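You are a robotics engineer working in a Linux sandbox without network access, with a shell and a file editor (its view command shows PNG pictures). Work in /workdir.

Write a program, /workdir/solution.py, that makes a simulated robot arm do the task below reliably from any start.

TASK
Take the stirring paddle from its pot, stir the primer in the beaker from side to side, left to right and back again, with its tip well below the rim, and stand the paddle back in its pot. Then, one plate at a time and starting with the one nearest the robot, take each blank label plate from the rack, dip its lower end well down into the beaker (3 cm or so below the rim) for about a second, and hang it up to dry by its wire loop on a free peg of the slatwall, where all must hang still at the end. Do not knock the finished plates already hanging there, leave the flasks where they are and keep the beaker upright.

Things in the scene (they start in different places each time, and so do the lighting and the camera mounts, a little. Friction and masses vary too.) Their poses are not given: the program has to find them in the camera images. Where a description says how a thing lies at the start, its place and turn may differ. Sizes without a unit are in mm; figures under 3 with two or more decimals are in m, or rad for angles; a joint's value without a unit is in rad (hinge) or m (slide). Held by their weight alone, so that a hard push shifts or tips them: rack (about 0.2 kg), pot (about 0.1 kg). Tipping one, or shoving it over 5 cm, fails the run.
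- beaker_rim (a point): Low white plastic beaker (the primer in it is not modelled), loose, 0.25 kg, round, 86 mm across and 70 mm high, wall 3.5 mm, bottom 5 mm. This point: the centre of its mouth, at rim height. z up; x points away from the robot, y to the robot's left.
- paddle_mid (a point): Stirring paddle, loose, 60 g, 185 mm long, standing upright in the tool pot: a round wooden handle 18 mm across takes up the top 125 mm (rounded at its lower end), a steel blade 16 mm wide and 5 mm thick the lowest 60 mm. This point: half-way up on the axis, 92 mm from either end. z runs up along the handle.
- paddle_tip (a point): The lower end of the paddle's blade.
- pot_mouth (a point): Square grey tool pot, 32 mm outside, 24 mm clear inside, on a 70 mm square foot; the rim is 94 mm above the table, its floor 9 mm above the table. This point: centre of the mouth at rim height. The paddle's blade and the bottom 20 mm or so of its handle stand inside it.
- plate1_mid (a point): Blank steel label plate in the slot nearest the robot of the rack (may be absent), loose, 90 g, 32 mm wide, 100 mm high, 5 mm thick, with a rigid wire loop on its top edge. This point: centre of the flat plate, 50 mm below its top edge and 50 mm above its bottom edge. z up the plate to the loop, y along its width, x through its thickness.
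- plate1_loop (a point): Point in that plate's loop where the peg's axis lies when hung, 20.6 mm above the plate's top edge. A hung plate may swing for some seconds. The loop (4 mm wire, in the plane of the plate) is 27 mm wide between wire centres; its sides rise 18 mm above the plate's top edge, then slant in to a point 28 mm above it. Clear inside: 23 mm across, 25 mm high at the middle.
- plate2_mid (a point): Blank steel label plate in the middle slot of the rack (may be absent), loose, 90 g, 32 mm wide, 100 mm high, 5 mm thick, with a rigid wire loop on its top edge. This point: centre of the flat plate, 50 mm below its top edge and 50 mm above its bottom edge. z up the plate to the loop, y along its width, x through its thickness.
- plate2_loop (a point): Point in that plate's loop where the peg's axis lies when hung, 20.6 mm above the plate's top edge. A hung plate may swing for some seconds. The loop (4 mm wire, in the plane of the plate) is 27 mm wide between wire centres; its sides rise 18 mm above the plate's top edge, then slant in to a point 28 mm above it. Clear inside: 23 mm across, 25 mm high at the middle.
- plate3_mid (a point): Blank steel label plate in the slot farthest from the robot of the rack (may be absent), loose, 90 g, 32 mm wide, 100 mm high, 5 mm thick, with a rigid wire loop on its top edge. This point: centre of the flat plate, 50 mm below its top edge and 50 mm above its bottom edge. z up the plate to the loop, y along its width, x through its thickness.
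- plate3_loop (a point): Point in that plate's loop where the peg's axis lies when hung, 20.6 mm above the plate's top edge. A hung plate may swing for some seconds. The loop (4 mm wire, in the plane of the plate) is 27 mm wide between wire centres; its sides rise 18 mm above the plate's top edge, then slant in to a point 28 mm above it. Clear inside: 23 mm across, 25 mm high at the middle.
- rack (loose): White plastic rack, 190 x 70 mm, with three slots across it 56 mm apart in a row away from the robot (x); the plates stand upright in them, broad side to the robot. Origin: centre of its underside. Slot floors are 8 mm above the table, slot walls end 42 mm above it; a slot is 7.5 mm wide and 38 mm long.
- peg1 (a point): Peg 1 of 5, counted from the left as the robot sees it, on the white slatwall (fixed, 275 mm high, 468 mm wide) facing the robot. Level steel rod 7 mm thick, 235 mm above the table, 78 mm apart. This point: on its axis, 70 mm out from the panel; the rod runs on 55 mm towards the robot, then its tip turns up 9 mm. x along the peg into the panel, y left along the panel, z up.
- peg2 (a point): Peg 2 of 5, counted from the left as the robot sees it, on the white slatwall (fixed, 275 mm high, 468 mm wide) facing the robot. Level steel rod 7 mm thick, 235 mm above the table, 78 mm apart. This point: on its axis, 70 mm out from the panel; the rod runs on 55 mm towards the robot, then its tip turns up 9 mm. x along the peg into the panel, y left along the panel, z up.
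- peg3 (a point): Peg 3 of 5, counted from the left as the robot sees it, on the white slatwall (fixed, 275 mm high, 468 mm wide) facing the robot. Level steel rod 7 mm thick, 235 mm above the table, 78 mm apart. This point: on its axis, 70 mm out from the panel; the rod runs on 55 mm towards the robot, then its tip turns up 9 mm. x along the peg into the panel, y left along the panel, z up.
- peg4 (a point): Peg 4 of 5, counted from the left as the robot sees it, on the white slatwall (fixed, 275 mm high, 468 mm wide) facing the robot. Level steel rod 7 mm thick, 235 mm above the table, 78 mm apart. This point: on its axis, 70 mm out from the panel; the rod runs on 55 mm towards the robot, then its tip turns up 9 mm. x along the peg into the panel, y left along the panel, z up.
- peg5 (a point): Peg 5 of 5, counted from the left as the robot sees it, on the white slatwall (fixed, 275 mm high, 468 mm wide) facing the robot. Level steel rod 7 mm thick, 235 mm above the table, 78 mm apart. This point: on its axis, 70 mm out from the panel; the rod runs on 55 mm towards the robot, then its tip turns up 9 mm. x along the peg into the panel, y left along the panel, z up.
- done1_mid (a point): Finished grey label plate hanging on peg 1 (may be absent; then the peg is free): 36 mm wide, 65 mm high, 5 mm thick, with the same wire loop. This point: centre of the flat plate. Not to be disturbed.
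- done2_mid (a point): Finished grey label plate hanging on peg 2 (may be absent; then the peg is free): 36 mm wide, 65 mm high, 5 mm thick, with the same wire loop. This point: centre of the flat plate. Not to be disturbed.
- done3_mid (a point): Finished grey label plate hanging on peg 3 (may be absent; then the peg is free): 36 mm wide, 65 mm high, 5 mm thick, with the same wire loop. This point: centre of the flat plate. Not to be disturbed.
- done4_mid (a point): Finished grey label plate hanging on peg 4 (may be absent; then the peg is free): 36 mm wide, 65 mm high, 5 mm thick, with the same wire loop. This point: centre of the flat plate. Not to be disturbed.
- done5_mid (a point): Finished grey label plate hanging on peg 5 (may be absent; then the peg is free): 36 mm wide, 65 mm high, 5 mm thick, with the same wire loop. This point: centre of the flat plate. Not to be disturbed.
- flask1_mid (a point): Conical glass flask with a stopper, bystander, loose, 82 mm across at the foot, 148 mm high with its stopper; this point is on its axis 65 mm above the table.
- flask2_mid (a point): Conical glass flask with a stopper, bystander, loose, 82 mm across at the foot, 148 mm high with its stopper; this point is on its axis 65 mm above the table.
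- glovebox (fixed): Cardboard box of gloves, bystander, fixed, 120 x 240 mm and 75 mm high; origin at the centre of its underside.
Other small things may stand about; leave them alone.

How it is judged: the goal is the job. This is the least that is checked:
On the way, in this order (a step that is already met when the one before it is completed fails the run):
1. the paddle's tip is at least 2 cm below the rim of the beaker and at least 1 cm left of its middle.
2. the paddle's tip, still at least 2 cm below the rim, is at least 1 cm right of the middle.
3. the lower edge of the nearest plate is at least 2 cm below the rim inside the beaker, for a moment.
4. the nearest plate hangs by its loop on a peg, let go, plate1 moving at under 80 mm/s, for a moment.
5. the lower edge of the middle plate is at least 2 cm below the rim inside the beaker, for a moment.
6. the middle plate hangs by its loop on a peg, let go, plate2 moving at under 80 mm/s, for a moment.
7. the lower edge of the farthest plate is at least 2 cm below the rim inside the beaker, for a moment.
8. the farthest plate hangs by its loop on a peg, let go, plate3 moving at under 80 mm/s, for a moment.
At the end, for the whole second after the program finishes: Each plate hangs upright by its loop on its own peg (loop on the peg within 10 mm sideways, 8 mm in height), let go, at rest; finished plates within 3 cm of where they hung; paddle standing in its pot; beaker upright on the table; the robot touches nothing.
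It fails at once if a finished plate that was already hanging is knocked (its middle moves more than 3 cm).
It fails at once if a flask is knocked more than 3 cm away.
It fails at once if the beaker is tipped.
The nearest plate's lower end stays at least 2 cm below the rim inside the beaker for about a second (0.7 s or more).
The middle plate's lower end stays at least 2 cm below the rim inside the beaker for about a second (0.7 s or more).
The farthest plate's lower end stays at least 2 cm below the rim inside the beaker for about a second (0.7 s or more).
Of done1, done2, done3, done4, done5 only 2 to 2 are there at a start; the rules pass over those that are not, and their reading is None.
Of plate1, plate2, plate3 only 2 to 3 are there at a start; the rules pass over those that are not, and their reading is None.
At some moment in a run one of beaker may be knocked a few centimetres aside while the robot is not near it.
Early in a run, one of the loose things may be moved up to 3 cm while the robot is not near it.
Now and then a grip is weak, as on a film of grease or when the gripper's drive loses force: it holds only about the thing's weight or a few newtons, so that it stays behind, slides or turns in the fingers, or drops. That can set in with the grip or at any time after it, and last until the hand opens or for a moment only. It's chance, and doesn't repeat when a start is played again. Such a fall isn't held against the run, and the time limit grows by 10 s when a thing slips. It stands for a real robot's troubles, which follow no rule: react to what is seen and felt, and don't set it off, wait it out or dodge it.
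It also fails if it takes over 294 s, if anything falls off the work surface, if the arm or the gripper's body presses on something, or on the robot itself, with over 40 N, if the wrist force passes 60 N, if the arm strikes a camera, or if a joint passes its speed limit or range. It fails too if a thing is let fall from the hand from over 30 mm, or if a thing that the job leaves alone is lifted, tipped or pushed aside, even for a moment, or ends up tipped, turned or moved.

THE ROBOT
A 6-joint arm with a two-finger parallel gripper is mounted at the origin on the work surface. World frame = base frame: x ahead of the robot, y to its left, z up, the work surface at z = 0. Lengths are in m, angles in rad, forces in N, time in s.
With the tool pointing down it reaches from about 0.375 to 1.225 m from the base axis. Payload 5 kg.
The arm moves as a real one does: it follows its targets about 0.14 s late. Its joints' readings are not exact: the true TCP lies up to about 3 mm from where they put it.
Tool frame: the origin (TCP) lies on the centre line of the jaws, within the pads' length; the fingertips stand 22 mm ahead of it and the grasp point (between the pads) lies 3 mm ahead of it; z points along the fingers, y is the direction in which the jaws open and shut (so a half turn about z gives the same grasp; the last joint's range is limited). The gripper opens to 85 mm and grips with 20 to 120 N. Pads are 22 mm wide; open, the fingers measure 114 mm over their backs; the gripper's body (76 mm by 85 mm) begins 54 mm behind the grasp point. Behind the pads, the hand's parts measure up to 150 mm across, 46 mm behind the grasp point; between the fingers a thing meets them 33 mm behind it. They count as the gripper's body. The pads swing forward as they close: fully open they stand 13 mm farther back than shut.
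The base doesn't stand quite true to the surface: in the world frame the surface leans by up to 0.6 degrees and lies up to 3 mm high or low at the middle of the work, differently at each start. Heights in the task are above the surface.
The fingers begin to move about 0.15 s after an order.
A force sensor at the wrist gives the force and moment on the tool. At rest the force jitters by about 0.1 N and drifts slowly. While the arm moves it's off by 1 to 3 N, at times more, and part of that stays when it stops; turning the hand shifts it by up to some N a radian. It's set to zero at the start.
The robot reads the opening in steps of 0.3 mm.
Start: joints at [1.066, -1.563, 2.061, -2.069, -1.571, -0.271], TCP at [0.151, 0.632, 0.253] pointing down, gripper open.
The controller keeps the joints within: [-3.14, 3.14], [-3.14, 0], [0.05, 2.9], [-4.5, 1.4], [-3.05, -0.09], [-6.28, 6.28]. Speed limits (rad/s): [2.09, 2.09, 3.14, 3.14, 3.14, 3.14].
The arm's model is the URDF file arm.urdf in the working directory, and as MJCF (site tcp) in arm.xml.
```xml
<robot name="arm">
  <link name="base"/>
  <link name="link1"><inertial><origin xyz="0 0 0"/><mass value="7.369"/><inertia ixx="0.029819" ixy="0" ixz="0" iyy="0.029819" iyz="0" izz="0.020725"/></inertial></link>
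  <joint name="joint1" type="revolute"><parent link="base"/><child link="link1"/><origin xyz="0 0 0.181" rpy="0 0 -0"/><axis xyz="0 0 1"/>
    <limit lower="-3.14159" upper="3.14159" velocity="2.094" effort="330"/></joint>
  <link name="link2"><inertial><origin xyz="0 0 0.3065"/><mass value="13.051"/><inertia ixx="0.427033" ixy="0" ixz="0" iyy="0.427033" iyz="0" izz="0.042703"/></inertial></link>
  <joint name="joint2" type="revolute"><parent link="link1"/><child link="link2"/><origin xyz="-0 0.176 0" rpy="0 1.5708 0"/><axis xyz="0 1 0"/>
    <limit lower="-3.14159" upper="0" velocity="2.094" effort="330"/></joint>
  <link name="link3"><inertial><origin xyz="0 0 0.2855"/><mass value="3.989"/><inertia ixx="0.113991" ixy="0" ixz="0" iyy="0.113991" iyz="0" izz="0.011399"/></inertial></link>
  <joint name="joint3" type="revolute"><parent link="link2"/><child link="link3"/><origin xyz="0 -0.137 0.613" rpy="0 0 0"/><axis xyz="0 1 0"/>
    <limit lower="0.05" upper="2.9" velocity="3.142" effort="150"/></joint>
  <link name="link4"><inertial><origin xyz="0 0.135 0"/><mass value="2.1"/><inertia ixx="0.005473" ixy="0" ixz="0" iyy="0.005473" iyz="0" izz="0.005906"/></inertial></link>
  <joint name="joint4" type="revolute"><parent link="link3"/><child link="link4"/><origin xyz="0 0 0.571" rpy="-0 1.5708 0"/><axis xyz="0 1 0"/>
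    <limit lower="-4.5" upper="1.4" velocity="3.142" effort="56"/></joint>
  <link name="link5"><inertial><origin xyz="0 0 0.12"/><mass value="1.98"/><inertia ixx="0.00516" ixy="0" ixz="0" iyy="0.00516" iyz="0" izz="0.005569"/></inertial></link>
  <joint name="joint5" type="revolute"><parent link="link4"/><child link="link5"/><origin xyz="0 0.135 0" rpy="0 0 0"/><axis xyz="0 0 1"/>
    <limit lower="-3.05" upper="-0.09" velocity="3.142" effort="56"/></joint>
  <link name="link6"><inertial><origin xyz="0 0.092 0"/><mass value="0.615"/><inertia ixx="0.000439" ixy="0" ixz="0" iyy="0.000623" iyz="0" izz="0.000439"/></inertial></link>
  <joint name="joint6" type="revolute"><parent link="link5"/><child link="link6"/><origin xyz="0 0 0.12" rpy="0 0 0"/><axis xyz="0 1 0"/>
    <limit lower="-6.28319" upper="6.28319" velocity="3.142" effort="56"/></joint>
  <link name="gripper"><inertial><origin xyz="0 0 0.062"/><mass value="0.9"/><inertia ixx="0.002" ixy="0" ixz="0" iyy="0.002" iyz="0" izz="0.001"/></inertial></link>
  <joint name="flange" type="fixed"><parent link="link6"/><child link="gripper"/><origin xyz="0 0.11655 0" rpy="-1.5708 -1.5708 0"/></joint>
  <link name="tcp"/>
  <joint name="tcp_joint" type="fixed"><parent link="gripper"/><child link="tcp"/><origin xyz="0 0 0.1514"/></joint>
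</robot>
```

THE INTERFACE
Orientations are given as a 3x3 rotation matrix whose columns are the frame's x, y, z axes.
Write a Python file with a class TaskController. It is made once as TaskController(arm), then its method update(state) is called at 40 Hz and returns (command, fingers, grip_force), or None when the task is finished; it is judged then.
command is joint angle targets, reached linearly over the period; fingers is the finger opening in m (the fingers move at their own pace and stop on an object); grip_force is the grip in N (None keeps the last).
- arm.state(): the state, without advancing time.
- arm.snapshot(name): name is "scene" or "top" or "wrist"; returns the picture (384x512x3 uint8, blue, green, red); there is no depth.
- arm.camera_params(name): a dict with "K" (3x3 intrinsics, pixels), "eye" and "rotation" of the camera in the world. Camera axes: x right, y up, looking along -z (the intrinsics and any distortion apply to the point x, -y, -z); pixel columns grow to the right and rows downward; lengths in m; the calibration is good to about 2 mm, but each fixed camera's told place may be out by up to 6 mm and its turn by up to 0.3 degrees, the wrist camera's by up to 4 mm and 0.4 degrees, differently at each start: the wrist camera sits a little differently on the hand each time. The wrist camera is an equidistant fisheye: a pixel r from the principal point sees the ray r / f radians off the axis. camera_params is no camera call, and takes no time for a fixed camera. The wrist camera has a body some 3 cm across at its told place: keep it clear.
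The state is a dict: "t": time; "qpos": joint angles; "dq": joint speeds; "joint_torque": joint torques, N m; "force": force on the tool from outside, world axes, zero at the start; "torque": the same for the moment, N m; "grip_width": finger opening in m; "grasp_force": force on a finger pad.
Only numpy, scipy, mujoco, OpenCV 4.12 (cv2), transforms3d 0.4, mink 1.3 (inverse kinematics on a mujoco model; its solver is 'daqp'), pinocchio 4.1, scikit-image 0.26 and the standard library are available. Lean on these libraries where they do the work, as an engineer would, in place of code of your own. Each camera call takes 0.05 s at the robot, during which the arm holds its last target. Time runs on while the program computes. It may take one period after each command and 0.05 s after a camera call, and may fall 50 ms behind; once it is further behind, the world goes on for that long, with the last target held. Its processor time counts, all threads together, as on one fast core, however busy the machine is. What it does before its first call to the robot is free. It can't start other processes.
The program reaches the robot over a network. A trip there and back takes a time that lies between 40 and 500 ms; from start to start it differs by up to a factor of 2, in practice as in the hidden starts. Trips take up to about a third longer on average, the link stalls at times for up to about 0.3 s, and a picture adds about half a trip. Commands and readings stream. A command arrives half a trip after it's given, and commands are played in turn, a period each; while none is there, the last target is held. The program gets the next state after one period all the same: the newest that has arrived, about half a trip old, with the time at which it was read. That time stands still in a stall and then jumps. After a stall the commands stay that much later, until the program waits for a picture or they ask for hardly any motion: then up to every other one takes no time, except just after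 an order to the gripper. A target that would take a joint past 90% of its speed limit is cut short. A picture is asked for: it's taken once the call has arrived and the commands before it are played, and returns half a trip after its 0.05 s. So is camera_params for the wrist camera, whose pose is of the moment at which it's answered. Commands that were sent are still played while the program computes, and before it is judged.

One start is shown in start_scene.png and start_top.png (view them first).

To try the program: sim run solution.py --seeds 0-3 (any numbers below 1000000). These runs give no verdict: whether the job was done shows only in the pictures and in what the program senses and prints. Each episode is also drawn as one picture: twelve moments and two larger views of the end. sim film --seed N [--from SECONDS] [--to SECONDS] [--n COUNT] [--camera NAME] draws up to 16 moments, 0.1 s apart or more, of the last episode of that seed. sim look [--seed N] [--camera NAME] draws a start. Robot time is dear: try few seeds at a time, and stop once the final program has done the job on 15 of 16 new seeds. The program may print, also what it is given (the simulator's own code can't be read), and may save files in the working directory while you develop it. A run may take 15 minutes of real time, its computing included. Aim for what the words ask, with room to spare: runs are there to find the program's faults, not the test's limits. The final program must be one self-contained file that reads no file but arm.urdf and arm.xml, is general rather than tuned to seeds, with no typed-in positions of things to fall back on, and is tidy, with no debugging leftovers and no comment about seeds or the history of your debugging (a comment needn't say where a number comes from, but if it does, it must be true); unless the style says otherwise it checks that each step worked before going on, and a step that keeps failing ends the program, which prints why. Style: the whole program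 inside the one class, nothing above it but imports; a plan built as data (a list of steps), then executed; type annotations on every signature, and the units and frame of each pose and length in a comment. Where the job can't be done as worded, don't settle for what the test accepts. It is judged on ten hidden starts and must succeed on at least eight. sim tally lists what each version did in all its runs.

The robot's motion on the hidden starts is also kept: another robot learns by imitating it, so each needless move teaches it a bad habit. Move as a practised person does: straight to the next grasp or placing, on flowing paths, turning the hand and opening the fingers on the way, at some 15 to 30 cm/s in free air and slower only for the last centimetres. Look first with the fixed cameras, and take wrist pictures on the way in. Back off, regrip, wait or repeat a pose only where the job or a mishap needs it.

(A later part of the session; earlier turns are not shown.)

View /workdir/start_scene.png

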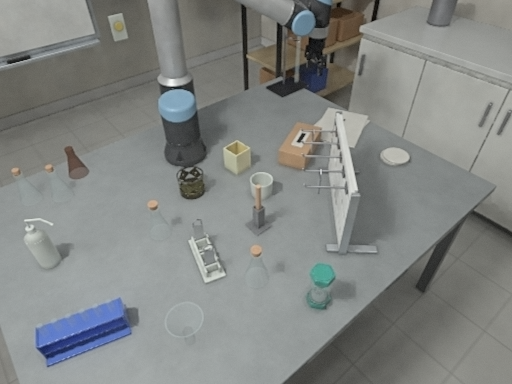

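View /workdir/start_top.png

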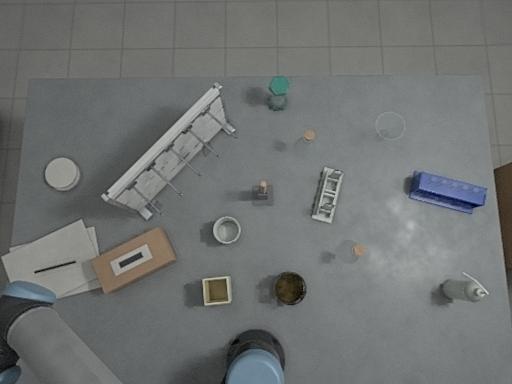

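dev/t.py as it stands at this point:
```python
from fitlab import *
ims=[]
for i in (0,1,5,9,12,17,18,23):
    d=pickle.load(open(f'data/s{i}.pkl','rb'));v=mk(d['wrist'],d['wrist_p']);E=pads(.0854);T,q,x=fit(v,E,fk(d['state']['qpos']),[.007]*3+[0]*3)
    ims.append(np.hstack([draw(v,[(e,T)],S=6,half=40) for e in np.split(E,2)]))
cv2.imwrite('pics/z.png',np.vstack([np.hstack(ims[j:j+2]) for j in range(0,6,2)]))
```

```bash
cd /workdir; cat > solution.py <<'E'
from collections.abc import Callable, Generator, Iterator, Sequence
from types import SimpleNamespace
from typing import Any

import cv2
import mink
import mujoco
import numpy as np
from scipy.ndimage import convolve1d
from scipy.spatial import ConvexHull
from scipy.spatial.transform import Rotation, Slerp


class TaskController:
    """Stirs the primer, then dips each blank plate and hangs it on the slatwall.

    Units are m, rad, N and s, except in the edge models, which are written in mm.
    A pose is a 4x4 matrix in the world (base) frame unless a comment names another.
    Frames of things, all with z up when the thing is upright:
      wall           on the middle peg's axis, 70 mm out from the panel; x into the panel
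      rack, pot      centre of the underside; the rack's x runs along its row of slots
      beaker         centre of the rim
      plate, paddle  middle of the lower end; x points to the wrist camera's side of the hand
    """

    class StepFailed(Exception):
        """A step's check did not pass."""

    class Dropped(StepFailed):
        """The thing is no longer between the fingers."""

    PERIOD = 0.025  # s
    FAST, NEAR, SLOW, TOUCH = 0.27, 0.12, 0.06, 0.012  # TCP speeds, m/s
    TURN_SPEED = 1.2  # rad/s
    GRIP = 50.0  # N
    TRIES = 4  # per step

    PEGS = np.arange(2, -3, -1) * 0.078  # y of pegs 1 to 5, wall frame, m
    PEG_HEIGHT = 0.235  # above the table, m
    PEG_END = -0.069  # x of the front of a peg's upturned tip, wall frame, m
    SLOTS = (-0.056, 0.0, 0.056)  # x, rack frame, m
    SLOT_FLOOR, POT_FLOOR, POT_RIM, BEAKER_RIM = 0.008, 0.009, 0.094, 0.070  # above the table, m
    LOOP = 0.1206  # z of the peg's axis in a hung plate's frame, m
    PADDLE_LENGTH = 0.185  # m
    DEPTH = 0.035  # how far below the beaker's rim a lower end goes, m

    CELL = 0.003  # of the grid on which the fixed cameras search the table, m
    GRID_X, GRID_Y = np.arange(0.25, 1.1, CELL), np.arange(-0.7, 0.7, CELL)  # world, m

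    # ------------------------------------------------------------------ plan

    def __init__(self, arm: Any) -> None:
        cv2.setNumThreads(1)
        self.arm = arm
        model = mujoco.MjModel.from_xml_path("arm.xml")
        self.solver, self.sensed = mink.Configuration(model), mink.Configuration(model)
        self.ik_task = mink.FrameTask("tcp", "site", position_cost=1.0, orientation_cost=1.0)
        self.ik_limits = [mink.ConfigurationLimit(model)]
        self.random = np.random.default_rng(0)
        self.edges = self.edge_models()

        self.state = arm.state()
        self.solver.update(self.state["qpos"])
        self.target = self.hand()  # the TCP pose last commanded
        self.fingers = self.state["grip_width"]  # the opening last commanded, m
        self.way_out: list[tuple[np.ndarray, float]] = []  # legs that begin the next move
        self.load: SimpleNamespace | None = None  # the thing in the hand
        self.paddle = SimpleNamespace(name="paddle", pose=None, width=0.018, grip_at=0.168, treated=False, done=False)
        self.plates = [SimpleNamespace(name="plate", pose=None, width=0.032, grip_at=0.102, treated=False, done=False,
                                       slot=x, evidence=[]) for x in self.SLOTS]
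        self.hung: dict[int, np.ndarray] = {}  # peg index -> pose of the plate put there
        self.program = self.execute(self.plan())

    def plan(self) -> list[tuple[str, Callable[..., Iterator[None]], SimpleNamespace | None]]:
        """The job as a list of (description, action, thing handled)."""
        steps = [("survey the table", self.survey, None),
                 ("find the free pegs", self.inspect_wall, None),
                 ("take the paddle", self.take_paddle, self.paddle),
                 ("stir", self.stir, self.paddle),
                 ("stand the paddle in its pot", self.stand_paddle, self.paddle)]
        for number, plate in enumerate(self.plates, 1):
            steps += [(f"take plate {number}", self.take_plate, plate),
                      (f"dip plate {number}", self.dip, plate),
                      (f"hang plate {number}", self.hang, plate)]
        return steps + [("see that the plates hang still", self.finish, None)]

    def execute(self, steps: list[tuple]) -> Iterator[None]:
        """Runs the steps in turn; a dropped thing sends the plan back to the step that takes it."""
        failures = [0] * len(steps)
        index = 0
        while index < len(steps):
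            description, action, thing = steps[index]
            try:
                if thing is None:
                    yield from action()
                elif not thing.done:
                    yield from action(thing)
                index += 1
            except self.StepFailed as failure:
                failures[index] += 1
                print(f"{self.state['t']:.1f} s: could not {description}: {failure}")
                if failures[index] >= self.TRIES:
                    print(f"Stopping: the step '{description}' failed {self.TRIES} times.")
                    return
                if isinstance(failure, self.Dropped):
                    self.load = None
                    index = next(i for i, step in enumerate(steps) if step[2] is thing)
        print(f"{self.state['t']:.1f} s: done, {len(self.hung)} plates hung.")

    def update(self, state: dict) -> tuple[np.ndarray, float, float] | None:
        self.state = state
        try:
            next(self.program)
        except StopIteration:
            return None
        return self.solver.q, self.fingers, self.GRIP

    # ----------------------------------------------------------------- steps

    def survey(self) -> Iterator[None]:
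        """Finds everything roughly with the fixed cameras, and calibrates the wrist camera on the pads."""
        views = self.fixed_views()
        self.wrist = self.arm.camera_params("wrist")
        self.mount = np.linalg.inv(self.hand()) @ self.camera_pose(self.wrist)  # camera in the tool frame
        view = self.wrist_view()
        pads, score = self.fit(view, self.pad_edges(self.state["grip_width"]), view.hand, (0.008, 0.008, 0.008, 0, 0, 0))
        self.require(score > 0.5, "the wrist camera does not see the pads")
        self.mount = np.linalg.inv(pads) @ view.pose
        self.wall, self.rack, self.beaker = self.spot_wall(views), self.spot_rack(views), self.spot_beaker(views)
        self.pot, self.flasks = self.spot_paddle_and_flasks(views)
        self.paddle.pose = self.pot @ self.pose(z=self.POT_FLOOR)
        self.weigh_slots(views[1], (0.008, 0.008, 0.004, 0, 0.02, 0))
        yield

    def inspect_wall(self) -> Iterator[None]:
        """On the way to the pot, faces the slatwall to see which two pegs are taken."""
        self.fingers = 0.05
        yield from self.move((self.tool(self.wall @ self.pose(-0.21, 0.0, 0.10), 0.55), self.FAST))
        view = self.wrist_view()
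        self.see_wall(view, 0.025)
        hanging = [self.wall @ self.pose(0.015, y) for y in self.PEGS]
        scores = [self.fit(view, self.edges["finished"], pose, (0.04, 0.001, 0.002, 0, 0, 0.15), samples=300)[1]
                  for pose in hanging]
        order = np.argsort(scores)
        self.require(scores[order[3]] > scores[order[2]] + 0.04, "cannot tell which pegs are taken")
        self.free = [int(peg) for peg in order[:3]]

    def take_paddle(self, paddle: SimpleNamespace) -> Iterator[None]:
        self.fingers = 0.05
        grasp = self.paddle_grasp()
        yield from self.travel(self.raised(grasp @ self.pose(-0.015), 0.075))
        view = self.wrist_view()
        top = self.placed(paddle.pose[:3, 3], self.yaw(grasp))
        top, score = self.fit(self.wood_view(view), self.edges["handle top"], top, (0.045, 0.045, 0.003, 0, 0, 0))
        self.require(score > 0.45, "the paddle is not in sight")
        self.pot = self.placed(top[:3, 3] - (0, 0, self.POT_FLOOR), 0.0)
        self.pot, _ = self.fit(view, self.edges["pot"], self.pot, (0.012, 0.012, 0.002, 0, 0, np.pi / 4))
        paddle.pose = top
        grasp = self.paddle_grasp()
        paddle.pose = self.placed(top[:3, 3], self.yaw(grasp))
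        yield from self.move((self.raised(grasp, 0.04), self.NEAR), (grasp, self.NEAR))
        yield from self.grip(paddle)
        self.way_out = [(self.raised(grasp, 0.125), self.FAST)]

    def stir(self, paddle: SimpleNamespace) -> Iterator[None]:
        if paddle.treated:
            return
        rim = yield from self.reach_beaker(paddle)
        left, right = (self.holding(self.pose(y=y, z=-self.DEPTH) @ rim) for y in (0.021, -0.021))  # world y
        yield from self.move((self.raised(left, 0.02), self.NEAR), (left, self.NEAR), (right, self.SLOW),
                             (left, self.SLOW), (self.raised(left, 0.02), self.NEAR), limit=8.0, settle=False) \
            if False else self.stir_strokes(rim, left, right)
        paddle.treated = True

    def stir_strokes(self, rim: np.ndarray, left: np.ndarray, right: np.ndarray) -> Iterator[None]:
        above = self.holding(self.raised(rim, 0.05))
        touched = yield from self.move((self.raised(left, 0.01), self.NEAR), (left, self.SLOW), (left, self.SLOW), (right, self.SLOW),
                                       (left, self.SLOW), limit=8.0, settle=False)
        self.way_out = [(above, self.NEAR)]
        self.require(not touched, "the paddle met the beaker")

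    def stand_paddle(self, paddle: SimpleNamespace) -> Iterator[None]:
        yaw = self.yaw(paddle.pose)
        yield from self.travel(self.holding(self.placed(self.pot[:3, 3], yaw) @ self.pose(-0.02, 0, self.POT_RIM + 0.025)))
        view = self.wrist_view()
        self.see_load(view)
        pot, score = self.fit(view, self.edges["pot"], self.pot, (0.04, 0.04, 0.002, 0, 0, 0.2), samples=4000)
        self.require(score > 0.2, "the pot is not in sight")
        self.pot = pot
        stand = self.placed(pot[:3, 3] + (0, 0, self.POT_FLOOR), yaw)
        seated, entry = self.holding(stand), self.POT_RIM - self.POT_FLOOR
        touched = yield from self.move((self.raised(seated, entry + 0.012), self.NEAR), (self.raised(seated, entry - 0.01), 0.04),
                                       (self.raised(seated, 0.03), self.NEAR), (self.raised(seated, 0.004), self.SLOW), limit=6.0, settle=False)
        if not touched:
            yield from self.move((self.raised(seated, -0.004), self.TOUCH), limit=2.0)
        if self.target[2, 3] > seated[2, 3] + 0.008:
            self.way_out = [(self.raised(seated, entry + 0.025), self.NEAR)]
            raise self.StepFailed("the paddle caught on the pot")
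        yield from self.release(0.04)
        paddle.pose, paddle.done = stand, True
        self.way_out = [(self.raised(self.target, 0.06), self.FAST)]

    def take_plate(self, plate: SimpleNamespace) -> Iterator[None]:
        if self.slot_is_empty(plate):
            plate.done = True
            return
        self.fingers = 0.052
        slot = self.pose(plate.slot, 0, self.SLOT_FLOOR)
        yield from self.travel(self.tool(self.rack @ slot @ self.pose(z=plate.grip_at + 0.07)))
        view = self.wrist_view()
        rack, score = self.fit(view, self.edges["rack"], self.rack, (0.04, 0.04, 0.008, 0, 0, 0.2), samples=5000)
        self.require(score > 0.35, "the rack is not in sight")
        self.rack = rack
        self.weigh_slots(view, (0.002, 0.004, 0.001, 0, 0.08, 0))
        if self.slot_is_empty(plate):
            plate.done = True
            return
        grasp = self.tool(plate.pose @ self.pose(z=plate.grip_at))
        yield from self.move((self.raised(grasp, 0.045), self.NEAR), (grasp, self.NEAR))
        yield from self.grip(plate)
        self.way_out = [(self.raised(grasp, 0.06), self.NEAR)]

    def dip(self, plate: SimpleNamespace) -> Iterator[None]:
        if plate.treated:
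            return
        rim = yield from self.reach_beaker(plate)
        touched = yield from self.move((self.holding(self.raised(rim, 0.005)), self.NEAR),
                                       (self.holding(self.raised(rim, -self.DEPTH)), self.NEAR), limit=8.0, settle=False)
        self.way_out = [(self.holding(self.raised(rim, 0.04)), self.FAST)]
        self.require(not touched, "the plate met the beaker")
        yield from self.wait(0.85)
        plate.treated = True

    def hang(self, plate: SimpleNamespace) -> Iterator[None]:
        def at(x: float, z: float) -> np.ndarray:
            """TCP pose that puts the loop at x and z (m) from the peg's point, wall frame."""
            return self.holding(self.wall @ self.pose(x, self.PEGS[peg], z - self.LOOP))

        handle = self.apply(np.linalg.inv(self.wall), self.paddle.pose[:3, 3])  # wall frame
        in_way = (abs(handle[1] - self.PEGS) < 0.04) & (handle[0] > -0.125)
        beaker_y = self.apply(np.linalg.inv(self.wall), self.beaker[:3, 3])[1]
        peg = min(self.free, key=lambda i: (in_way[i], abs(self.PEGS[i] - beaker_y)))
        front = (self.PEG_END + handle[0] + 0.009) / 2 if in_way[peg] else -0.088
        yield from self.travel(at(-0.088, 0.105 if in_way[peg] else 0.02))
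        view = self.wrist_view()
        self.see_wall(view, 0.01)
        self.see_load(view)
        entry = [(at(front, 0.09), self.SLOW), (at(front, 0.018), self.SLOW)] if in_way[peg] else []
        touched = yield from self.move(*entry, (at(-0.074, 0.018), self.SLOW), (at(-0.064, 0.017), 0.04), (at(-0.05, 0.009), 0.04),
                                       (at(-0.01, 0.007), self.NEAR), (at(-0.004, 0.003), 0.04), limit=6.0, settle=False)
        if touched:
            self.way_out = [(at(-0.055, 0.012), self.SLOW)] if self.apply(np.linalg.inv(at(0, 0)), self.target[:3, 3])[0] > -0.05 else []
            self.way_out += [(at(front, 0.018), self.SLOW)]
            raise self.StepFailed("the loop caught on the peg")
        touched = yield from self.move((at(-0.004, -0.007), self.TOUCH), limit=2.0)
        if not touched:
            self.way_out = [(at(-0.05, 0.009), self.SLOW), (at(front, 0.018), self.SLOW)]
            raise self.StepFailed("the loop did not come to rest on the peg")
        pose = self.hand() @ plate.held
        out = [(self.raised(self.target, 0.065), self.FAST), (at(-0.1, 0.075), self.FAST)]
        yield from self.release(0.045)
        pose, score = self.fit(self.wrist_view(), self.edges["plate"], pose, (0.004, 0.003, 0.004, 0.05, 0.1, 0), pivot=self.LOOP)
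        self.way_out = out
        if score < 0.2:
            raise self.Dropped("the plate does not hang on the peg")
        self.free.remove(peg)
        self.hung[peg], plate.done = pose, True

    def finish(self) -> Iterator[None]:
        self.way_out = self.way_out[:1]
        yield from self.move()
        for _ in range(6):
            self.wrist_view()
            yield from self.wait(0.1)

    # ------------------------------------------------------- parts of steps

    def reach_beaker(self, thing: SimpleNamespace) -> Generator[None, None, np.ndarray]:
        """Brings the load over the beaker and looks; returns the rim's pose, turned as the load should be."""
        def rim() -> np.ndarray:
            now = self.yaw(self.target @ thing.held)
            turns = [self.placed(self.beaker[:3, 3], now + turn) for turn in np.arange(-1.6, 1.61, 0.2)]
            return min(turns, key=lambda pose: abs(self.yaw(pose) - now) + self.crowding(
                [self.holding(self.raised(pose, z)) for z in (-self.DEPTH, 0.0, 0.04)], thing.width, thing))

        yield from self.travel(self.holding(self.raised(rim(), 0.035)))
        view = self.wrist_view()
        self.see_load(view)
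        beaker, score = self.fit(view, self.edges["beaker"], self.beaker, (0.07, 0.07, 0.004, 0, 0, 0), samples=4000)
        if score < 0.35:
            self.beaker = self.spot_beaker(self.fixed_views())
            raise self.StepFailed("the beaker is not where it was")
        self.beaker = self.placed((*beaker[:2, 3], self.pot[2, 3] + self.BEAKER_RIM), 0.0)
        return rim()

    def paddle_grasp(self) -> np.ndarray:
        """The plainest TCP pose on the standing paddle that keeps the hand clear of the pegs."""
        point = self.paddle.pose[:3, 3] + (0, 0, self.paddle.grip_at)
        outward = np.arctan2(point[1], point[0])
        options = [(abs(turn) + 3 * tilt, self.tool(self.placed(point, outward + turn), tilt))
                   for turn in np.arange(-1.2, 1.21, 0.2) for tilt in (0.0, 0.3, 0.55)]
        return min(options, key=lambda option: option[0] + self.crowding(
            [self.raised(option[1], z) for z in (0.0, 0.04, 0.08)], 0.05, self.paddle))[1]

    def grip(self, thing: SimpleNamespace) -> Iterator[None]:
        self.fingers = 0.0
        widths = []
        for _ in range(80):
            yield
            widths.append(self.state["grip_width"])
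            if self.state["grasp_force"] > 10 and np.ptp(widths[-3:]) < 0.0005:
                break
        if abs(widths[-1] - thing.width) > 0.004:
            yield from self.release(thing.width + 0.02)
            self.way_out = [(self.target @ self.pose(z=-0.06), self.NEAR)]
            raise self.StepFailed(f"the fingers closed to {widths[-1] * 1000:.0f} mm")
        thing.held = np.linalg.inv(self.hand()) @ thing.pose  # in the tool frame
        thing.held[1, 3] = 0.0
        self.load = thing

    def release(self, opening: float) -> Iterator[None]:
        self.load, self.fingers = None, opening
        for _ in range(60):
            yield
            if self.state["grip_width"] > opening - 0.004:
                return
        raise self.StepFailed("the fingers do not open")

    def require(self, condition: bool, problem: str) -> None:
        if not condition:
            raise self.StepFailed(problem)

    # ---------------------------------------------------------------- motion

    def hand(self) -> np.ndarray:
        """The TCP pose by the joints' newest readings."""
        self.sensed.update(self.state["qpos"])
        return self.sensed.get_transform_frame_to_world("tcp", "site").as_matrix()

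    def holding(self, pose: np.ndarray) -> np.ndarray:
        """The TCP pose that puts the load at the given pose."""
        return pose @ np.linalg.inv(self.load.held)

    def command(self, pose: np.ndarray) -> Iterator[None]:
        """Sends one period's TCP pose, and checks that the load is still there."""
        self.target = pose
        self.ik_task.set_target(mink.SE3.from_matrix(pose))
        for _ in range(2):
            step = mink.solve_ik(self.solver, [self.ik_task], 1.0, "daqp", 1e-6, limits=self.ik_limits)
            self.solver.integrate_inplace(step, 1.0)
        yield
        if self.load is not None and self.state["grip_width"] < self.load.width - 0.006:
            self.way_out = []
            raise self.Dropped(f"the {self.load.name} slipped out of the fingers")

    def wait(self, seconds: float) -> Iterator[None]:
        for _ in range(round(seconds / self.PERIOD)):
            yield from self.command(self.target)

    def move(self, *legs: tuple[np.ndarray, float], limit: float = np.inf, settle: bool = True) -> Generator[None, None, bool]:
        """Flows through legs of (TCP pose, speed in m/s) without stopping at the corners.

        If the force changes by more than `limit` (N), goes back to where it did and returns True.
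        """
        path = self.smooth_path(self.way_out + list(legs))
        self.way_out = []
        forces = []
        for tick in range(len(path) + 40):
            if tick >= len(path) and (not settle or np.linalg.norm((self.hand() - self.target)[:3, 3]) < 0.0006):
                break
            yield from self.command(path[min(tick, len(path) - 1)])
            forces.append(self.state["force"])
            if np.linalg.norm(forces[-1] - np.median(forces[-16:], axis=0)) > limit:
                yield from self.move((self.hand(), 1.0))
                return True
        return False

    def smooth_path(self, legs: list[tuple[np.ndarray, float]]) -> np.ndarray:
        """TCP poses, one per period: the polyline of the legs, averaged over a sliding window."""
        poses = np.array([self.target] + [pose for pose, _ in legs])
        turns = Rotation.from_matrix(poses[:, :3, :3])
        lengths = np.linalg.norm(np.diff(poses[:, :3, 3], axis=0), axis=1)
        angles = (turns[:-1].inv() * turns[1:]).magnitude()
        spans = np.maximum(np.maximum(lengths / [speed for _, speed in legs], angles / self.TURN_SPEED), self.PERIOD)
        knots = np.r_[0, np.cumsum(spans)]
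        half = int(np.clip(2 + 36 * max((lengths / spans).max(), 0.2 * (angles / spans).max()), 2, 12))
        times = np.clip(np.arange(1 - half, knots[-1] / self.PERIOD + half) * self.PERIOD, 0, knots[-1])
        raw = np.tile(np.eye(4), (len(times), 1, 1))
        raw[:, :3, :3] = Slerp(knots, turns)(times).as_matrix()
        raw[:, :3, 3] = np.transpose([np.interp(times, knots, poses[:, axis, 3]) for axis in range(3)])
        window = np.hanning(2 * half + 1)
        path = convolve1d(raw, window / window.sum(), axis=0, mode="nearest")
        path[:, :3, :3] = Rotation.from_matrix(path[:, :3, :3]).as_matrix()
        return path

    def travel(self, goal: np.ndarray) -> Iterator[None]:
        """Goes to a TCP pose on the lowest arch that carries the fingers and their load over what stands between."""
        start = self.way_out[-1][0] if self.way_out else self.target
        lowest = (0, 0, 0.022) if self.load is None else self.load.held[:3, 3]  # tool frame
        ends = np.array([self.apply(pose, np.array(lowest)) for pose in (start, goal)])
        share = np.linspace(0, 1, 21)
        track = ends[0] + share[:, None] * (ends[1] - ends[0])
        heights = track[:, 2].copy()
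        for x, y, top, radius in self.uprights(self.load):
            near = np.hypot(track[:, 0] - x, track[:, 1] - y) < radius + 0.04
            heights[near] = np.maximum(heights[near], top + 0.028)
        profile = np.c_[np.r_[share, 0, 1], np.r_[heights, -1, -1]]
        turn = Slerp([0, 1], Rotation.from_matrix([start[:3, :3], goal[:3, :3]]))
        legs = []
        for i in sorted(ConvexHull(profile).vertices)[:-2]:
            pose = np.eye(4)
            pose[:3, :3] = turn(share[i]).as_matrix()
            pose[:3, 3] = start[:3, 3] + share[i] * (goal - start)[:3, 3]
            if heights[i] > track[i, 2] + 0.002:
                legs.append((self.raised(pose, heights[i] - track[i, 2]), self.FAST))
        yield from self.move(*legs, (goal, self.FAST))

    def uprights(self, ignored: SimpleNamespace | None) -> list[tuple[float, float, float, float]]:
        """What stands on the table, as upright cylinders (x, y, top, radius), world, m."""
        things = [(x, y, top, radius) for x, y in self.flasks for top, radius in ((0.148, 0.02), (0.07, 0.041))]
        things += [(*self.beaker[:2, 3], self.BEAKER_RIM, 0.043), (*self.pot[:2, 3], self.POT_RIM, 0.02)]
        if ignored is not self.paddle:
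            things.append((*self.pot[:2, 3], self.POT_FLOOR + self.PADDLE_LENGTH, 0.012))
        for plate in self.plates:
            filled = plate is not ignored and not plate.done and not self.slot_is_empty(plate)
            things.append((*self.apply(self.rack, np.array((plate.slot, 0, 0)))[:2], 0.138 if filled else 0.042, 0.016 if filled else 0.035))
        return things

    def crowding(self, poses: list[np.ndarray], opening: float, ignored: SimpleNamespace) -> float:
        """A cost that is zero while the hand at these TCP poses has 25 mm of room and the arm is not folded tight."""
        pegs = [(x, y, z, 0.004) for y in self.PEGS for x, z in ((-0.065, 0.009), (-0.05, 0), (-0.02, 0), (0.02, 0))]
        balls = np.array(pegs + [(0.07, y, 0.035, 0.01) for y in np.arange(-0.24, 0.25, 0.03)])  # wall frame
        balls[:, :3] = self.apply(self.wall, balls[:, :3])
        balls = np.vstack([balls, [(x, y, z, radius) for x, y, top, radius in self.uprights(ignored)
                                   for z in np.arange(top - radius / 2, 0, -0.03)]])
        half = opening / 2
        # Boxes (centre, half size) round the pads, links, drive, body, wrist and camera, tool frame.
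        boxes = np.array([((0, 0, 0.003), (0.011, half + 0.015, 0.019)), ((0, 0, -0.035), (0.02, half + 0.033, 0.02)),
                          ((0, 0, -0.075), (0.02, 0.07, 0.025)), ((0, 0, -0.1), (0.038, 0.043, 0.049)),
                          ((0, 0, -0.23), (0.05, 0.05, 0.08)), (self.mount[:3, 3], (0.02, 0.02, 0.02))])
        cost = 0.0
        for pose in poses:
            outside = np.maximum(abs(self.apply(np.linalg.inv(pose), balls[:, :3])[:, None] - boxes[:, 0]) - boxes[:, 1], 0)
            room = (np.linalg.norm(outside, axis=2).min(axis=1) - balls[:, 3]).min()
            wrist = np.hypot(*self.apply(pose, np.array((0, 0, -0.268)))[:2])  # from the base's axis
            cost = max(cost, 200 * max(0.025 - room, 0) + 50 * max(0.3 - wrist, 0))
        return cost

    # ----------------------------------------------------------------- poses

    @staticmethod
    def pose(x: float = 0, y: float = 0, z: float = 0, rx: float = 0, ry: float = 0, rz: float = 0) -> np.ndarray:
        """A pose from a shift (m) and a rotation vector (rad)."""
        pose = np.eye(4)
        pose[:3, :3] = cv2.Rodrigues(np.array([rx, ry, rz], float))[0]
        pose[:3, 3] = x, y, z
        return pose

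    def placed(self, point: Sequence[float], yaw: float) -> np.ndarray:
        """An upright pose at a world point (m)."""
        return self.pose(*point, rz=yaw)

    def raised(self, pose: np.ndarray, height: float) -> np.ndarray:
        """The pose shifted along the world's z (m)."""
        return self.pose(z=height) @ pose

    def tool(self, frame: np.ndarray, tilt: float = 0.0) -> np.ndarray:
        """The TCP pose at a frame's origin: fingers down its z, tilted (rad) towards its x, camera on its x side."""
        return frame @ self.pose(ry=-tilt) @ self.pose(rx=np.pi)

    @staticmethod
    def yaw(pose: np.ndarray) -> float:
        return float(np.arctan2(pose[1, 0], pose[0, 0]))

    @staticmethod
    def apply(pose: np.ndarray, points: np.ndarray) -> np.ndarray:
        return points @ pose[:3, :3].T + pose[:3, 3]

    # --------------------------------------------------------------- cameras

    @staticmethod
    def camera_pose(params: dict) -> np.ndarray:
        """The camera's pose with x right, y down and z along its view."""
        pose = np.eye(4)
        pose[:3, :3], pose[:3, 3] = params["rotation"] * (1, -1, -1), params["eye"]
        return pose

    def fixed_views(self) -> list[SimpleNamespace]:
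        views = []
        for name in ("top", "scene"):
            params = self.arm.camera_params(name)
            views.append(self.view(self.arm.snapshot(name), params["K"], self.camera_pose(params), None))
        return views

    def wrist_view(self) -> SimpleNamespace:
        image = self.arm.snapshot("wrist")
        self.state = self.arm.state()
        hand = self.hand()
        return self.view(image, self.wrist["K"], hand @ self.mount, hand)

    def view(self, image: np.ndarray, intrinsics: np.ndarray, pose: np.ndarray, hand: np.ndarray | None) -> SimpleNamespace:
        """A picture with its camera and its brightness edges; `hand` is the TCP pose of a wrist picture."""
        colour = cv2.GaussianBlur(image.astype(np.float32), (0, 0), 0.8)
        grey = cv2.cvtColor(colour, cv2.COLOR_BGR2GRAY)
        view = SimpleNamespace(colour=colour, grey=np.log(grey + 20), K=intrinsics, pose=pose, hand=hand)
        view.slope, view.fields = self.gradient(grey / 130), self.edge_fields(view.grey)
        return view

    def wood_view(self, view: SimpleNamespace) -> SimpleNamespace:
        """The same view with the edges of wood colour in place of those of brightness."""
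        wood = self.woodiness(view)
        return SimpleNamespace(**{**vars(view), "slope": self.gradient(wood), "fields": self.edge_fields(wood)})

    @staticmethod
    def woodiness(view: SimpleNamespace) -> np.ndarray:
        wood = np.log((view.colour[..., 2] + 20) / (view.colour[..., 0] + 20))
        return wood - np.median(wood[::4, ::4])

    @staticmethod
    def gradient(image: np.ndarray) -> np.ndarray:
        return cv2.merge([cv2.Sobel(image, -1, 1, 0, scale=0.125), cv2.Sobel(image, -1, 0, 1, scale=0.125)])

    def edge_fields(self, image: np.ndarray, faint: float = 0.02) -> list[np.ndarray]:
        """Per pixel the edge direction, as a doubled angle and as a vector; blurred widely and narrowly."""
        x, y = cv2.split(self.gradient(image))
        size = np.sqrt(x * x + y * y + faint ** 2)
        x, y = x / size, y / size
        field = cv2.merge([x * x - y * y, 2 * x * y, x, y])
        return [cv2.GaussianBlur(field, (size, size), sigma) for size, sigma in ((11, 2.0), (5, 1.0))]

    @staticmethod
    def project(view: SimpleNamespace, points: np.ndarray) -> np.ndarray:
        """Pixels (column, row) of world points (m)."""
        rays = (points - view.pose[:3, 3]) @ view.pose[:3, :3]
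        off_axis = np.hypot(rays[..., 0], rays[..., 1]) + 1e-12
        scale = 1 / rays[..., 2] if view.hand is None else np.arctan2(off_axis, rays[..., 2]) / off_axis
        return rays[..., :2] * scale[..., None] * np.diag(view.K)[:2] + view.K[:2, 2]

    # --------------------------------------- rough search, fixed cameras

    def on_plane(self, view: SimpleNamespace, image: np.ndarray, z: float) -> np.ndarray:
        """A fixed camera's image laid on the search grid at height z (m); rows run along x, columns along y."""
        grid = np.array([[0, self.CELL, self.GRID_X[0]], [self.CELL, 0, self.GRID_Y[0]], [0, 0, z], [0, 0, 1]])
        return cv2.warpPerspective(image, view.K @ np.linalg.inv(view.pose)[:3] @ grid, (len(self.GRID_Y), len(self.GRID_X)),
                                   flags=cv2.INTER_LINEAR | cv2.WARP_INVERSE_MAP, borderMode=cv2.BORDER_REPLICATE)

    def plane_edges(self, view: SimpleNamespace, z: float) -> np.ndarray:
        """Doubled-angle edge directions on the grid, relative to the world's x."""
        return self.edge_fields(self.on_plane(view, view.grey, z), 0.025)[1][..., :2] * np.float32((-1, 1))

    def mean_at(self, grid: np.ndarray, offsets: np.ndarray) -> np.ndarray:
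        """For each cell, the mean of the grid at these offsets (x, y in m) from it."""
        cells = np.rint(offsets / self.CELL).astype(int)
        border = abs(cells).max()
        padded, total = np.pad(grid, border), np.zeros_like(grid)
        for row, column in cells + border:
            total += padded[row:row + grid.shape[0], column:column + grid.shape[1]]
        return total / len(cells)

    def peak(self, grid: np.ndarray) -> tuple[float, float, float]:
        """The highest value of a grid, and its x and y (world, m)."""
        row, column = np.unravel_index(grid.argmax(), grid.shape)
        return float(grid[row, column]), self.GRID_X[row], self.GRID_Y[column]

    def spot_lines(self, views: list[SimpleNamespace], layers: list[tuple], yaws: np.ndarray) -> tuple[float, float, float, float]:
        """Best (score, x, y, yaw) for layers of level edges, each (height, xs, ys, direction of their normal)."""
        fields = {z: sum(self.plane_edges(view, z) for view in views) for z in {layer[0] for layer in layers}}

        def best(yaw: float) -> tuple[float, float, float, float]:
            turn = self.pose(rz=yaw)[:2, :2]
            return *self.peak(sum(self.mean_at(fields[z] @ np.float32((np.cos(2 * (yaw + normal)), np.sin(2 * (yaw + normal)))),
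                                               np.array([(x, y) for x in xs for y in ys]) @ turn.T)
                                  for z, xs, ys, normal in layers)), yaw

        return max(best(yaw) for yaw in yaws)

    def spot_wall(self, views: list[SimpleNamespace]) -> np.ndarray:
        layers = [(self.PEG_HEIGHT, np.linspace(-0.045, 0.05, 6), self.PEGS, np.pi / 2),
                  (0.275, [0.08], np.linspace(-0.215, 0.215, 15), 0.0)]
        score, x, y, yaw = self.spot_lines(views, layers, np.arange(-1.3, 1.3, 0.045))
        self.require(score > 1.0, "the slatwall is not in sight")
        return self.placed((x, y, self.PEG_HEIGHT), yaw)

    def spot_rack(self, views: list[SimpleNamespace]) -> np.ndarray:
        layers = [(0.006, np.linspace(-0.085, 0.085, 10), (-0.035, 0.035), np.pi / 2),
                  (0.006, (-0.095, 0.095), np.linspace(-0.026, 0.026, 4), 0.0),
                  (0.042, np.linspace(-0.055, 0.055, 6), (-0.022, 0.022), np.pi / 2)]
        score, x, y, yaw = self.spot_lines(views, layers, np.arange(-0.8, 0.8, 0.07))
        self.require(score > 1.3, "the rack is not in sight")
        return self.placed((x, y, 0.0), yaw)

    def spot_beaker(self, views: list[SimpleNamespace]) -> np.ndarray:
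        angles = np.linspace(0, np.pi, 12, endpoint=False)
        spokes = np.c_[np.cos(angles), np.sin(angles)]
        circle = np.vstack([spokes, -spokes])
        rings = []
        for view in views:
            grey, field = self.on_plane(view, view.grey, self.BEAKER_RIM), self.plane_edges(view, self.BEAKER_RIM)
            roundness = np.mean([self.mean_at(field @ np.float32((np.cos(2 * angle), np.sin(2 * angle))), 0.0415 * np.array([spoke, -spoke]))
                                 for angle, spoke in zip(angles, spokes)], axis=0)
            whiteness = self.mean_at(grey, 0.041 * circle) - self.mean_at(grey, 0.052 * circle)
            rings.append(roundness + 2 * np.minimum(whiteness, 0.15))
        _, x, y = self.peak(np.minimum(*rings))
        return self.placed((x, y, self.BEAKER_RIM), 0.0)

    def spot_paddle_and_flasks(self, views: list[SimpleNamespace]) -> tuple[np.ndarray, list[tuple[float, float]]]:
        """The pot's pose, from the wooden handle in it, and the flasks' x and y (world, m), from their corks."""
        woods = []
        for view in views:
            wood = np.clip(self.woodiness(view) / 0.3, 0, 1)
            _, labels, stats, _ = cv2.connectedComponentsWithStats(np.uint8(wood > 0.4))
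            cardboard = (stats[labels, cv2.CC_STAT_AREA] > 600) & (labels > 0)
            woods.append(cv2.dilate(wood * (1 - cv2.dilate(np.uint8(cardboard), np.ones((5, 5)))), np.ones((3, 3))))

        def wood_at(z: float) -> np.ndarray:
            return np.minimum(*[self.on_plane(view, wood, z) for view, wood in zip(views, woods)])

        column = np.array([wood_at(z) for z in np.linspace(0.105, 0.19, 6)])
        score, x, y = self.peak(cv2.GaussianBlur(column.min(axis=0) + 0.3 * column.mean(axis=0), (0, 0), 1.2))
        self.require(score > 0.3, "the paddle is not in sight")
        corks, flasks = cv2.GaussianBlur(wood_at(0.144), (0, 0), 3), [(x, y)]
        while len(flasks) < 6:
            corks[np.hypot(self.GRID_X[:, None] - flasks[-1][0], self.GRID_Y - flasks[-1][1]) < 0.045] = 0
            score, *place = self.peak(corks)
            if score < 0.4:
                break
            flasks.append(tuple(place))
        return self.placed((x, y, 0.0), 0.0), flasks[1:]

    # ------------------------------------------------- fine fit, edge models

    def see_wall(self, view: SimpleNamespace, reach: float) -> None:
        """Refines the wall's pose, which may be out by `reach` (m)."""
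        wall, score = self.fit(view, self.edges["pegs"], self.wall, (reach, reach, 0.01, 0.01, 0.006, 2.5 * reach))
        self.require(score > 0.2, "the pegs are not in sight")
        self.wall = wall

    def see_load(self, view: SimpleNamespace) -> None:
        """Measures how the load sits between the pads, where it can slide and turn."""
        thing = self.load
        source = self.wood_view(view) if thing is self.paddle else view
        pose, score = self.fit(source, self.edges[thing.name], view.hand @ thing.held, (0.004, 0, 0.006, 0, 0.04, 0), pivot=thing.grip_at)
        self.seen = pose

    def weigh_slots(self, view: SimpleNamespace, reach: Sequence[float]) -> None:
        """Adds what a view shows of the plates still in the rack."""
        for plate in self.plates:
            if not plate.done:
                plate.pose, score = self.fit(view, self.edges["racked"], self.rack @ self.pose(plate.slot, 0, self.SLOT_FLOOR), reach, samples=300)
                plate.evidence.append(score)

    def slot_is_empty(self, plate: SimpleNamespace) -> bool:
        return len(plate.evidence) > 1 and plate.evidence[-1] < 0.2

    def fit(self, view: SimpleNamespace, edges: np.ndarray, guess: np.ndarray, reach: Sequence[float],
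            pivot: float = 0.0, samples: int = 1500) -> tuple[np.ndarray, float]:
        """The pose near `guess` at which a model's edges best meet the picture's, and a score up to 1.

        `reach` bounds the shift (m) and turn (rad) about the point z = `pivot` (m), in the model's frame.
        """
        reach = np.array(reach, float)
        free = reach > 0
        edges = edges - np.eye(10)[2] * pivot
        guess = guess @ self.pose(z=pivot)
        pixels = self.lay_edges(view, edges, guess)[0]
        edges = edges[((pixels > 2) & (pixels < np.array(view.grey.shape[::-1]) - 3)).all(axis=1)]
        if len(edges) < 10:
            return guess @ self.pose(z=-pivot), 0.0

        laid = self.lay_edges(view, edges, guess)
        gain = np.sqrt((laid[3] ** 2).sum(axis=2).mean(axis=1)) + 1e-9  # pixels per unit of each freedom
        tries = self.random.uniform(-1, 1, (samples, 6)) * reach
        scores = self.edge_scores(view.fields[0], laid, tries)
        peaks = []
        for _ in range(3):
            seed = tries[scores.argmax()]
            scores[np.linalg.norm((tries - seed) * gain, axis=1) < 5] = -np.inf
            laid = self.lay_edges(view, edges, guess @ self.pose(*seed))
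            mean, spread = seed, np.diag(np.minimum(3 / gain, reach / 2) ** 2)
            for sharpness in (0, 0, 1, 1, 1):
                cloud = np.clip(self.random.multivariate_normal(mean, spread, 120), -reach, reach)
                merit = self.edge_scores(view.fields[sharpness], laid, cloud - seed) - 0.02 * ((cloud[:, free] / reach[free]) ** 2).sum(axis=1)
                elite = cloud[np.argsort(merit)[-15:]]
                mean, spread = elite.mean(axis=0), 0.7 * np.cov(elite.T) + 0.3 * spread
            peaks.append((merit.max(), mean))
        change = max(peaks, key=lambda peak: peak[0])[1]

        prior = np.diag(reach[free] ** -2.0)
        for _ in range(3):
            laid = self.lay_edges(view, edges, guess @ self.pose(*change))
            gaps, weights = self.edge_gaps(view, laid)
            rates = (laid[3] * laid[1]).sum(axis=2).T[:, free]
            change[free] += np.linalg.solve(rates.T @ (rates * weights[:, None]) + prior, rates.T @ (weights * gaps) - prior @ change[free])
        pose = guess @ self.pose(*change)
        score = self.edge_scores(view.fields[1], self.lay_edges(view, edges, pose), np.zeros((1, 6)))[0]
        return pose @ self.pose(z=-pivot), float(score)

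    def lay_edges(self, view: SimpleNamespace, edges: np.ndarray, pose: np.ndarray) -> tuple[np.ndarray, ...]:
        """A model's pixels, their normals, the bright side along each (0 if unknown), and pixel rates per freedom."""
        tiny, axes = 1e-4, pose[:3, :3].T
        points, tangents = self.apply(pose, edges[:, :3]), edges[:, 3:6] @ axes
        aside = np.cross(tangents, points - view.pose[:3, 3])
        points = points + aside / np.linalg.norm(aside, axis=1, keepdims=True) * edges[:, 9:]
        nudges = [tangents, edges[:, 6:9] @ axes, *np.broadcast_to(axes[:, None], (3, len(points), 3)),
                  *np.cross(axes[:, None], points - pose[:3, 3])]
        pixels = self.project(view, points)
        rates = (self.project(view, points + tiny * np.array(nudges)) - pixels) / tiny
        normals = rates[0, :, ::-1] * (1, -1) / (np.linalg.norm(rates[0], axis=1, keepdims=True) + 1e-9)
        return pixels, normals, np.sign((rates[1] * normals).sum(axis=1).round(3)), rates[2:]

    @staticmethod
    def edge_scores(field: np.ndarray, laid: tuple[np.ndarray, ...], changes: np.ndarray) -> np.ndarray:
        """How well the picture's edges agree with a laid model after each small change of its pose."""
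        pixels, normals, signs, rates = laid
        x, y = normals.T
        wanted = np.c_[(signs == 0) * (x * x - y * y), (signs == 0) * 2 * x * y, signs * x, signs * y]
        moved = np.float32(changes) @ np.float32(rates.reshape(6, -1)) + np.float32(pixels.ravel())
        found = cv2.remap(field, moved.reshape(len(changes), -1, 2), None, cv2.INTER_LINEAR)
        return found.reshape(len(changes), -1) @ np.float32(wanted.ravel()) / len(pixels)

    @staticmethod
    def edge_gaps(view: SimpleNamespace, laid: tuple[np.ndarray, ...]) -> tuple[np.ndarray, np.ndarray]:
        """Per model point, the distance (pixels) along its normal to the picture's edge, and a robust weight."""
        pixels, normals, signs, _ = laid
        steps = np.linspace(-2.5, 2.5, 21)
        probes = np.float32(pixels[:, None] + steps[:, None] * normals[:, None])
        slopes = (cv2.remap(view.slope, probes, None, cv2.INTER_LINEAR) * normals[:, None]).sum(axis=2)
        slopes = np.where(signs[:, None] == 0, abs(slopes), slopes * signs[:, None])
        strength = slopes.max(axis=1)
        crest = np.maximum(slopes - 0.7 * strength[:, None], 1e-9)
        gaps = crest @ steps / crest.sum(axis=1)
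        found = (strength > 0.006) & (strength > slopes[:, [0, -1]].max(axis=1))
        return gaps, found * np.minimum(strength / 0.03, 1) / (1 + gaps ** 2) * 30 / len(pixels)

    @staticmethod
    def line(corners: Sequence[Sequence[float]], step: float, radius: float = 0, bright: Sequence[float] = (0, 0, 0)) -> np.ndarray:
        """Edge points every `step` along a polyline, or both outlines of a rod, all given in mm.

        A row holds the point (m), its tangent, the direction to the brighter side (or zeros) and the rod's radius (m).
        """
        rows = []
        for start, end in zip(np.array(corners[:-1], float), np.array(corners[1:], float)):
            length = np.linalg.norm(end - start)
            count = max(1, round(length / step))
            rows += [np.r_[(start + (end - start) * (i + 0.5) / count) / 1000, (end - start) / length, bright, side / 1000]
                     for i in range(count) for side in sorted({radius, -radius})]
        return np.array(rows)

    @staticmethod
    def arc(radius: float, z: float, count: int, bright_inside: bool, first: float = 0, last: float = 2 * np.pi) -> np.ndarray:
        """Edge points on a level circle (mm) round the z axis, in rows like those of `line`."""
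        angles = first + (np.arange(count) + 0.5) / count * (last - first)
        out = np.c_[np.cos(angles), np.sin(angles), np.zeros(count)]
        return np.c_[(radius * out + (0, 0, z)) / 1000, np.cross((0, 0, 1), out), -out if bright_inside else out, np.zeros(count)]

    def pad_edges(self, opening: float) -> np.ndarray:
        """The pads as the wrist camera sees them at an opening (m); tool frame, mm."""
        face = opening * 500 + 0.7
        tip = 22 - 57.2 + np.sqrt(57.5 ** 2 - (face - 5.7) ** 2)  # the pads swing on links 57.5 mm long
        return np.vstack([edge for side in (-1, 1) for edge in (
            self.line([(-11, side * face, tip - 25), (-11, side * face, tip), (11, side * face, tip)], 3, bright=(0, -side, 0)),
            self.line([(11, side * face, tip), (11, side * (face + 7), tip)], 0.8),
            self.line([(11, side * (face + 1.3), tip - 30), (11, side * (face + 1.3), tip)], 3, bright=(0, side, 0)),
            self.line([(11, side * (face + 7), tip - 30), (11, side * (face + 7), tip - 12)], 3, bright=(0, -side, 0)))])

    def edge_models(self) -> dict[str, np.ndarray]:
        """The visible edges of each thing, in its own frame, mm."""
        line, arc, sides = self.line, self.arc, (-1, 1)

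        def loop(top: float) -> np.ndarray:
            return line([(0, -13.5, top + 1), (0, -13.5, top + 18), (0, 0, top + 28), (0, 13.5, top + 18), (0, 13.5, top + 1)], 2.5, 2)

        def square(half: float, z: float, step: float) -> np.ndarray:
            return line([(half, half, z), (half, -half, z), (-half, -half, z), (-half, half, z), (half, half, z)], step)

        top_edge = line([(-2.5, -11, 100), (-2.5, 11, 100)], 3)
        models = {
            "pegs": [edge for y in self.PEGS * 1000 for edge in (
                line([(-52, y, 0), (55, y, 0)], 10, 3.5), line([(-65, y, 9), (-55, y, 0)], 5, 3.5),
                line([(-67.5, y - 1.5, 7), (-67.5, y + 1.5, 7)], 1))],
            "finished": [loop(-20.6), line([(0, -18, -21), (0, -18, -85), (0, 18, -85), (0, 18, -21)], 3)],
            "rack": [line([(-95, s * 35, 8), (95, s * 35, 8)], 10, bright=(0, -s, 0)) for s in sides]
                    + [line([(s * 95, -35, 8), (s * 95, 35, 8)], 6, bright=(-s, 0, 0)) for s in sides]
                    + [line([(x * 1000 + s * offset, -18, 42), (x * 1000 + s * offset, 18, 42)], 9, bright=(s * outward, 0, 0))
                       for x in self.SLOTS for s in sides for offset, outward in ((3.75, 1), (9.75, -1))],
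            "racked": [loop(100), top_edge] + [line([(2.5, s * 16, 40), (2.5, s * 16, 100)], 8) for s in sides],
            "plate": [loop(100), top_edge, line([(2.5, -16, 80), (2.5, -16, 0), (2.5, 16, 0), (2.5, 16, 80)], 4)],
            "beaker": [arc(43, 0, 40, True), arc(39.5, 0, 40, False)],
            "pot": [square(35, 5, 6), square(16, 94, 4), square(12, 94, 3)],
            "handle top": [arc(9, 185, 20, True, np.pi / 2, 3 * np.pi / 2), line([(0, 0, 165), (0, 0, 185)], 4, 9)],
            "paddle": [arc(9, 185, 14, True, np.pi / 2, 3 * np.pi / 2), line([(0, 0, 70), (0, 0, 145)], 5, 9),
                       arc(9, 67, 10, True, -1.2, 1.2)],
        }
        return {name: np.vstack(parts) for name, parts in models.items()}
E
python - <<'E'
s=open('/workdir/solution.py').read()
a=s.index("        yield from self.move((self.raised(left, 0.02), self.NEAR), (left, self.NEAR)");b=s.index("    def stand_paddle")
s=s[:a]+'''        touched = yield from self.move((self.raised(left, self.DEPTH), self.NEAR), (left, self.NEAR), (right, self.SLOW),
                                       (left, self.SLOW), limit=8.0, settle=False)
        self.way_out = [(self.holding(self.raised(rim, 0.05)), self.NEAR)]
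        self.require(not touched, "the paddle met the beaker")
        paddle.treated = True

'''+s[b:]
open('/workdir/solution.py','w').write(s)
E
cat > dev/wrap.py <<'E'

import pickle as _pk, time as _tm, traceback as _tb
_Base=TaskController
class TaskController(_Base):
    def __init__(s,arm):
        s.L=dict(views=[],fits=[],trace=[],steps=[]);s.cur=''
        super().__init__(arm)
    def plan(s):
        def w(d,f):
            def g(*a):
                s.cur=d;s.L['steps'].append((s.state['t'],d));return f(*a)
            return g
        return [(d,w(d,f),t) for d,f,t in super().plan()]
    def view(s,image,K,pose,hand):
        v=super().view(image,K,pose,hand);v.id=len(s.L['views']);s.L['views'].append(dict(image=image,K=K,pose=pose,hand=hand,t=s.state['t'],step=s.cur,w=s.state['grip_width']));return v
    def fit(s,view,edges,guess,reach,**k):
        p,q=super().fit(view,edges,guess,reach,**k)
        name=next((n for n,e in s.edges.items() if e is edges),'pads')
        s.L['fits'].append(dict(view=view.id,name=name,edges=edges,guess=guess,reach=reach,k=k,pose=p,score=q));return p,q
    def update(s,st):
        try: r=super().update(st)
        except Exception: print(_tb.format_exc());r=None
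        s.sensed.update(st['qpos']);h=s.sensed.get_transform_frame_to_world('tcp','site').as_matrix()
        s.L['trace'].append(np.r_[st['t'],h[:3,3],s.target[:3,3],st['force'],st['grip_width'],st['grasp_force'],s.fingers,s.load is not None,st['torque'],st['qpos']])
        if r is None:
            s.L['fixed']=[s.arm.snapshot(n) for n in('top','scene')]
            n='%d'%(_tm.time()*1000%1e9);_pk.dump(s.L,open('/workdir/data/run_%s.pkl'%n,'wb'));print('LOG',n)
        return r
E
cat > dev/off.py <<'E'
import sys;sys.path.insert(0,'.')
import pickle,numpy as np,time,cv2
from solution import TaskController as C
class Arm:
    def __init__(s,d): s.d=d
    def state(s): return s.d['state']
    def snapshot(s,n): return s.d[n]
    def camera_params(s,n): return s.d[n+'_p']
np.set_printoptions(precision=3,suppress=True,linewidth=200)
if __name__=='__main__':
  for i in range(24):
    c=C(Arm(pickle.load(open(f'data/s{i}.pkl','rb'))));t=time.time();list(c.survey())
    iw=np.linalg.inv(c.wall);g=c.paddle_grasp()
    print(i,c.wall[:2,3],round(c.yaw(c.wall),2),c.rack[:2,3],c.beaker[:2,3],c.pot[:2,3],'inwall',c.apply(iw,c.pot[:3,3])[:2],np.array(c.flasks).ravel(),np.array([p.evidence[0] for p in c.plates]),'g',round(c.yaw(g),2),round(np.arccos(-g[2,2]),2),round(time.time()-t,2))
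E
python dev/off.py
```

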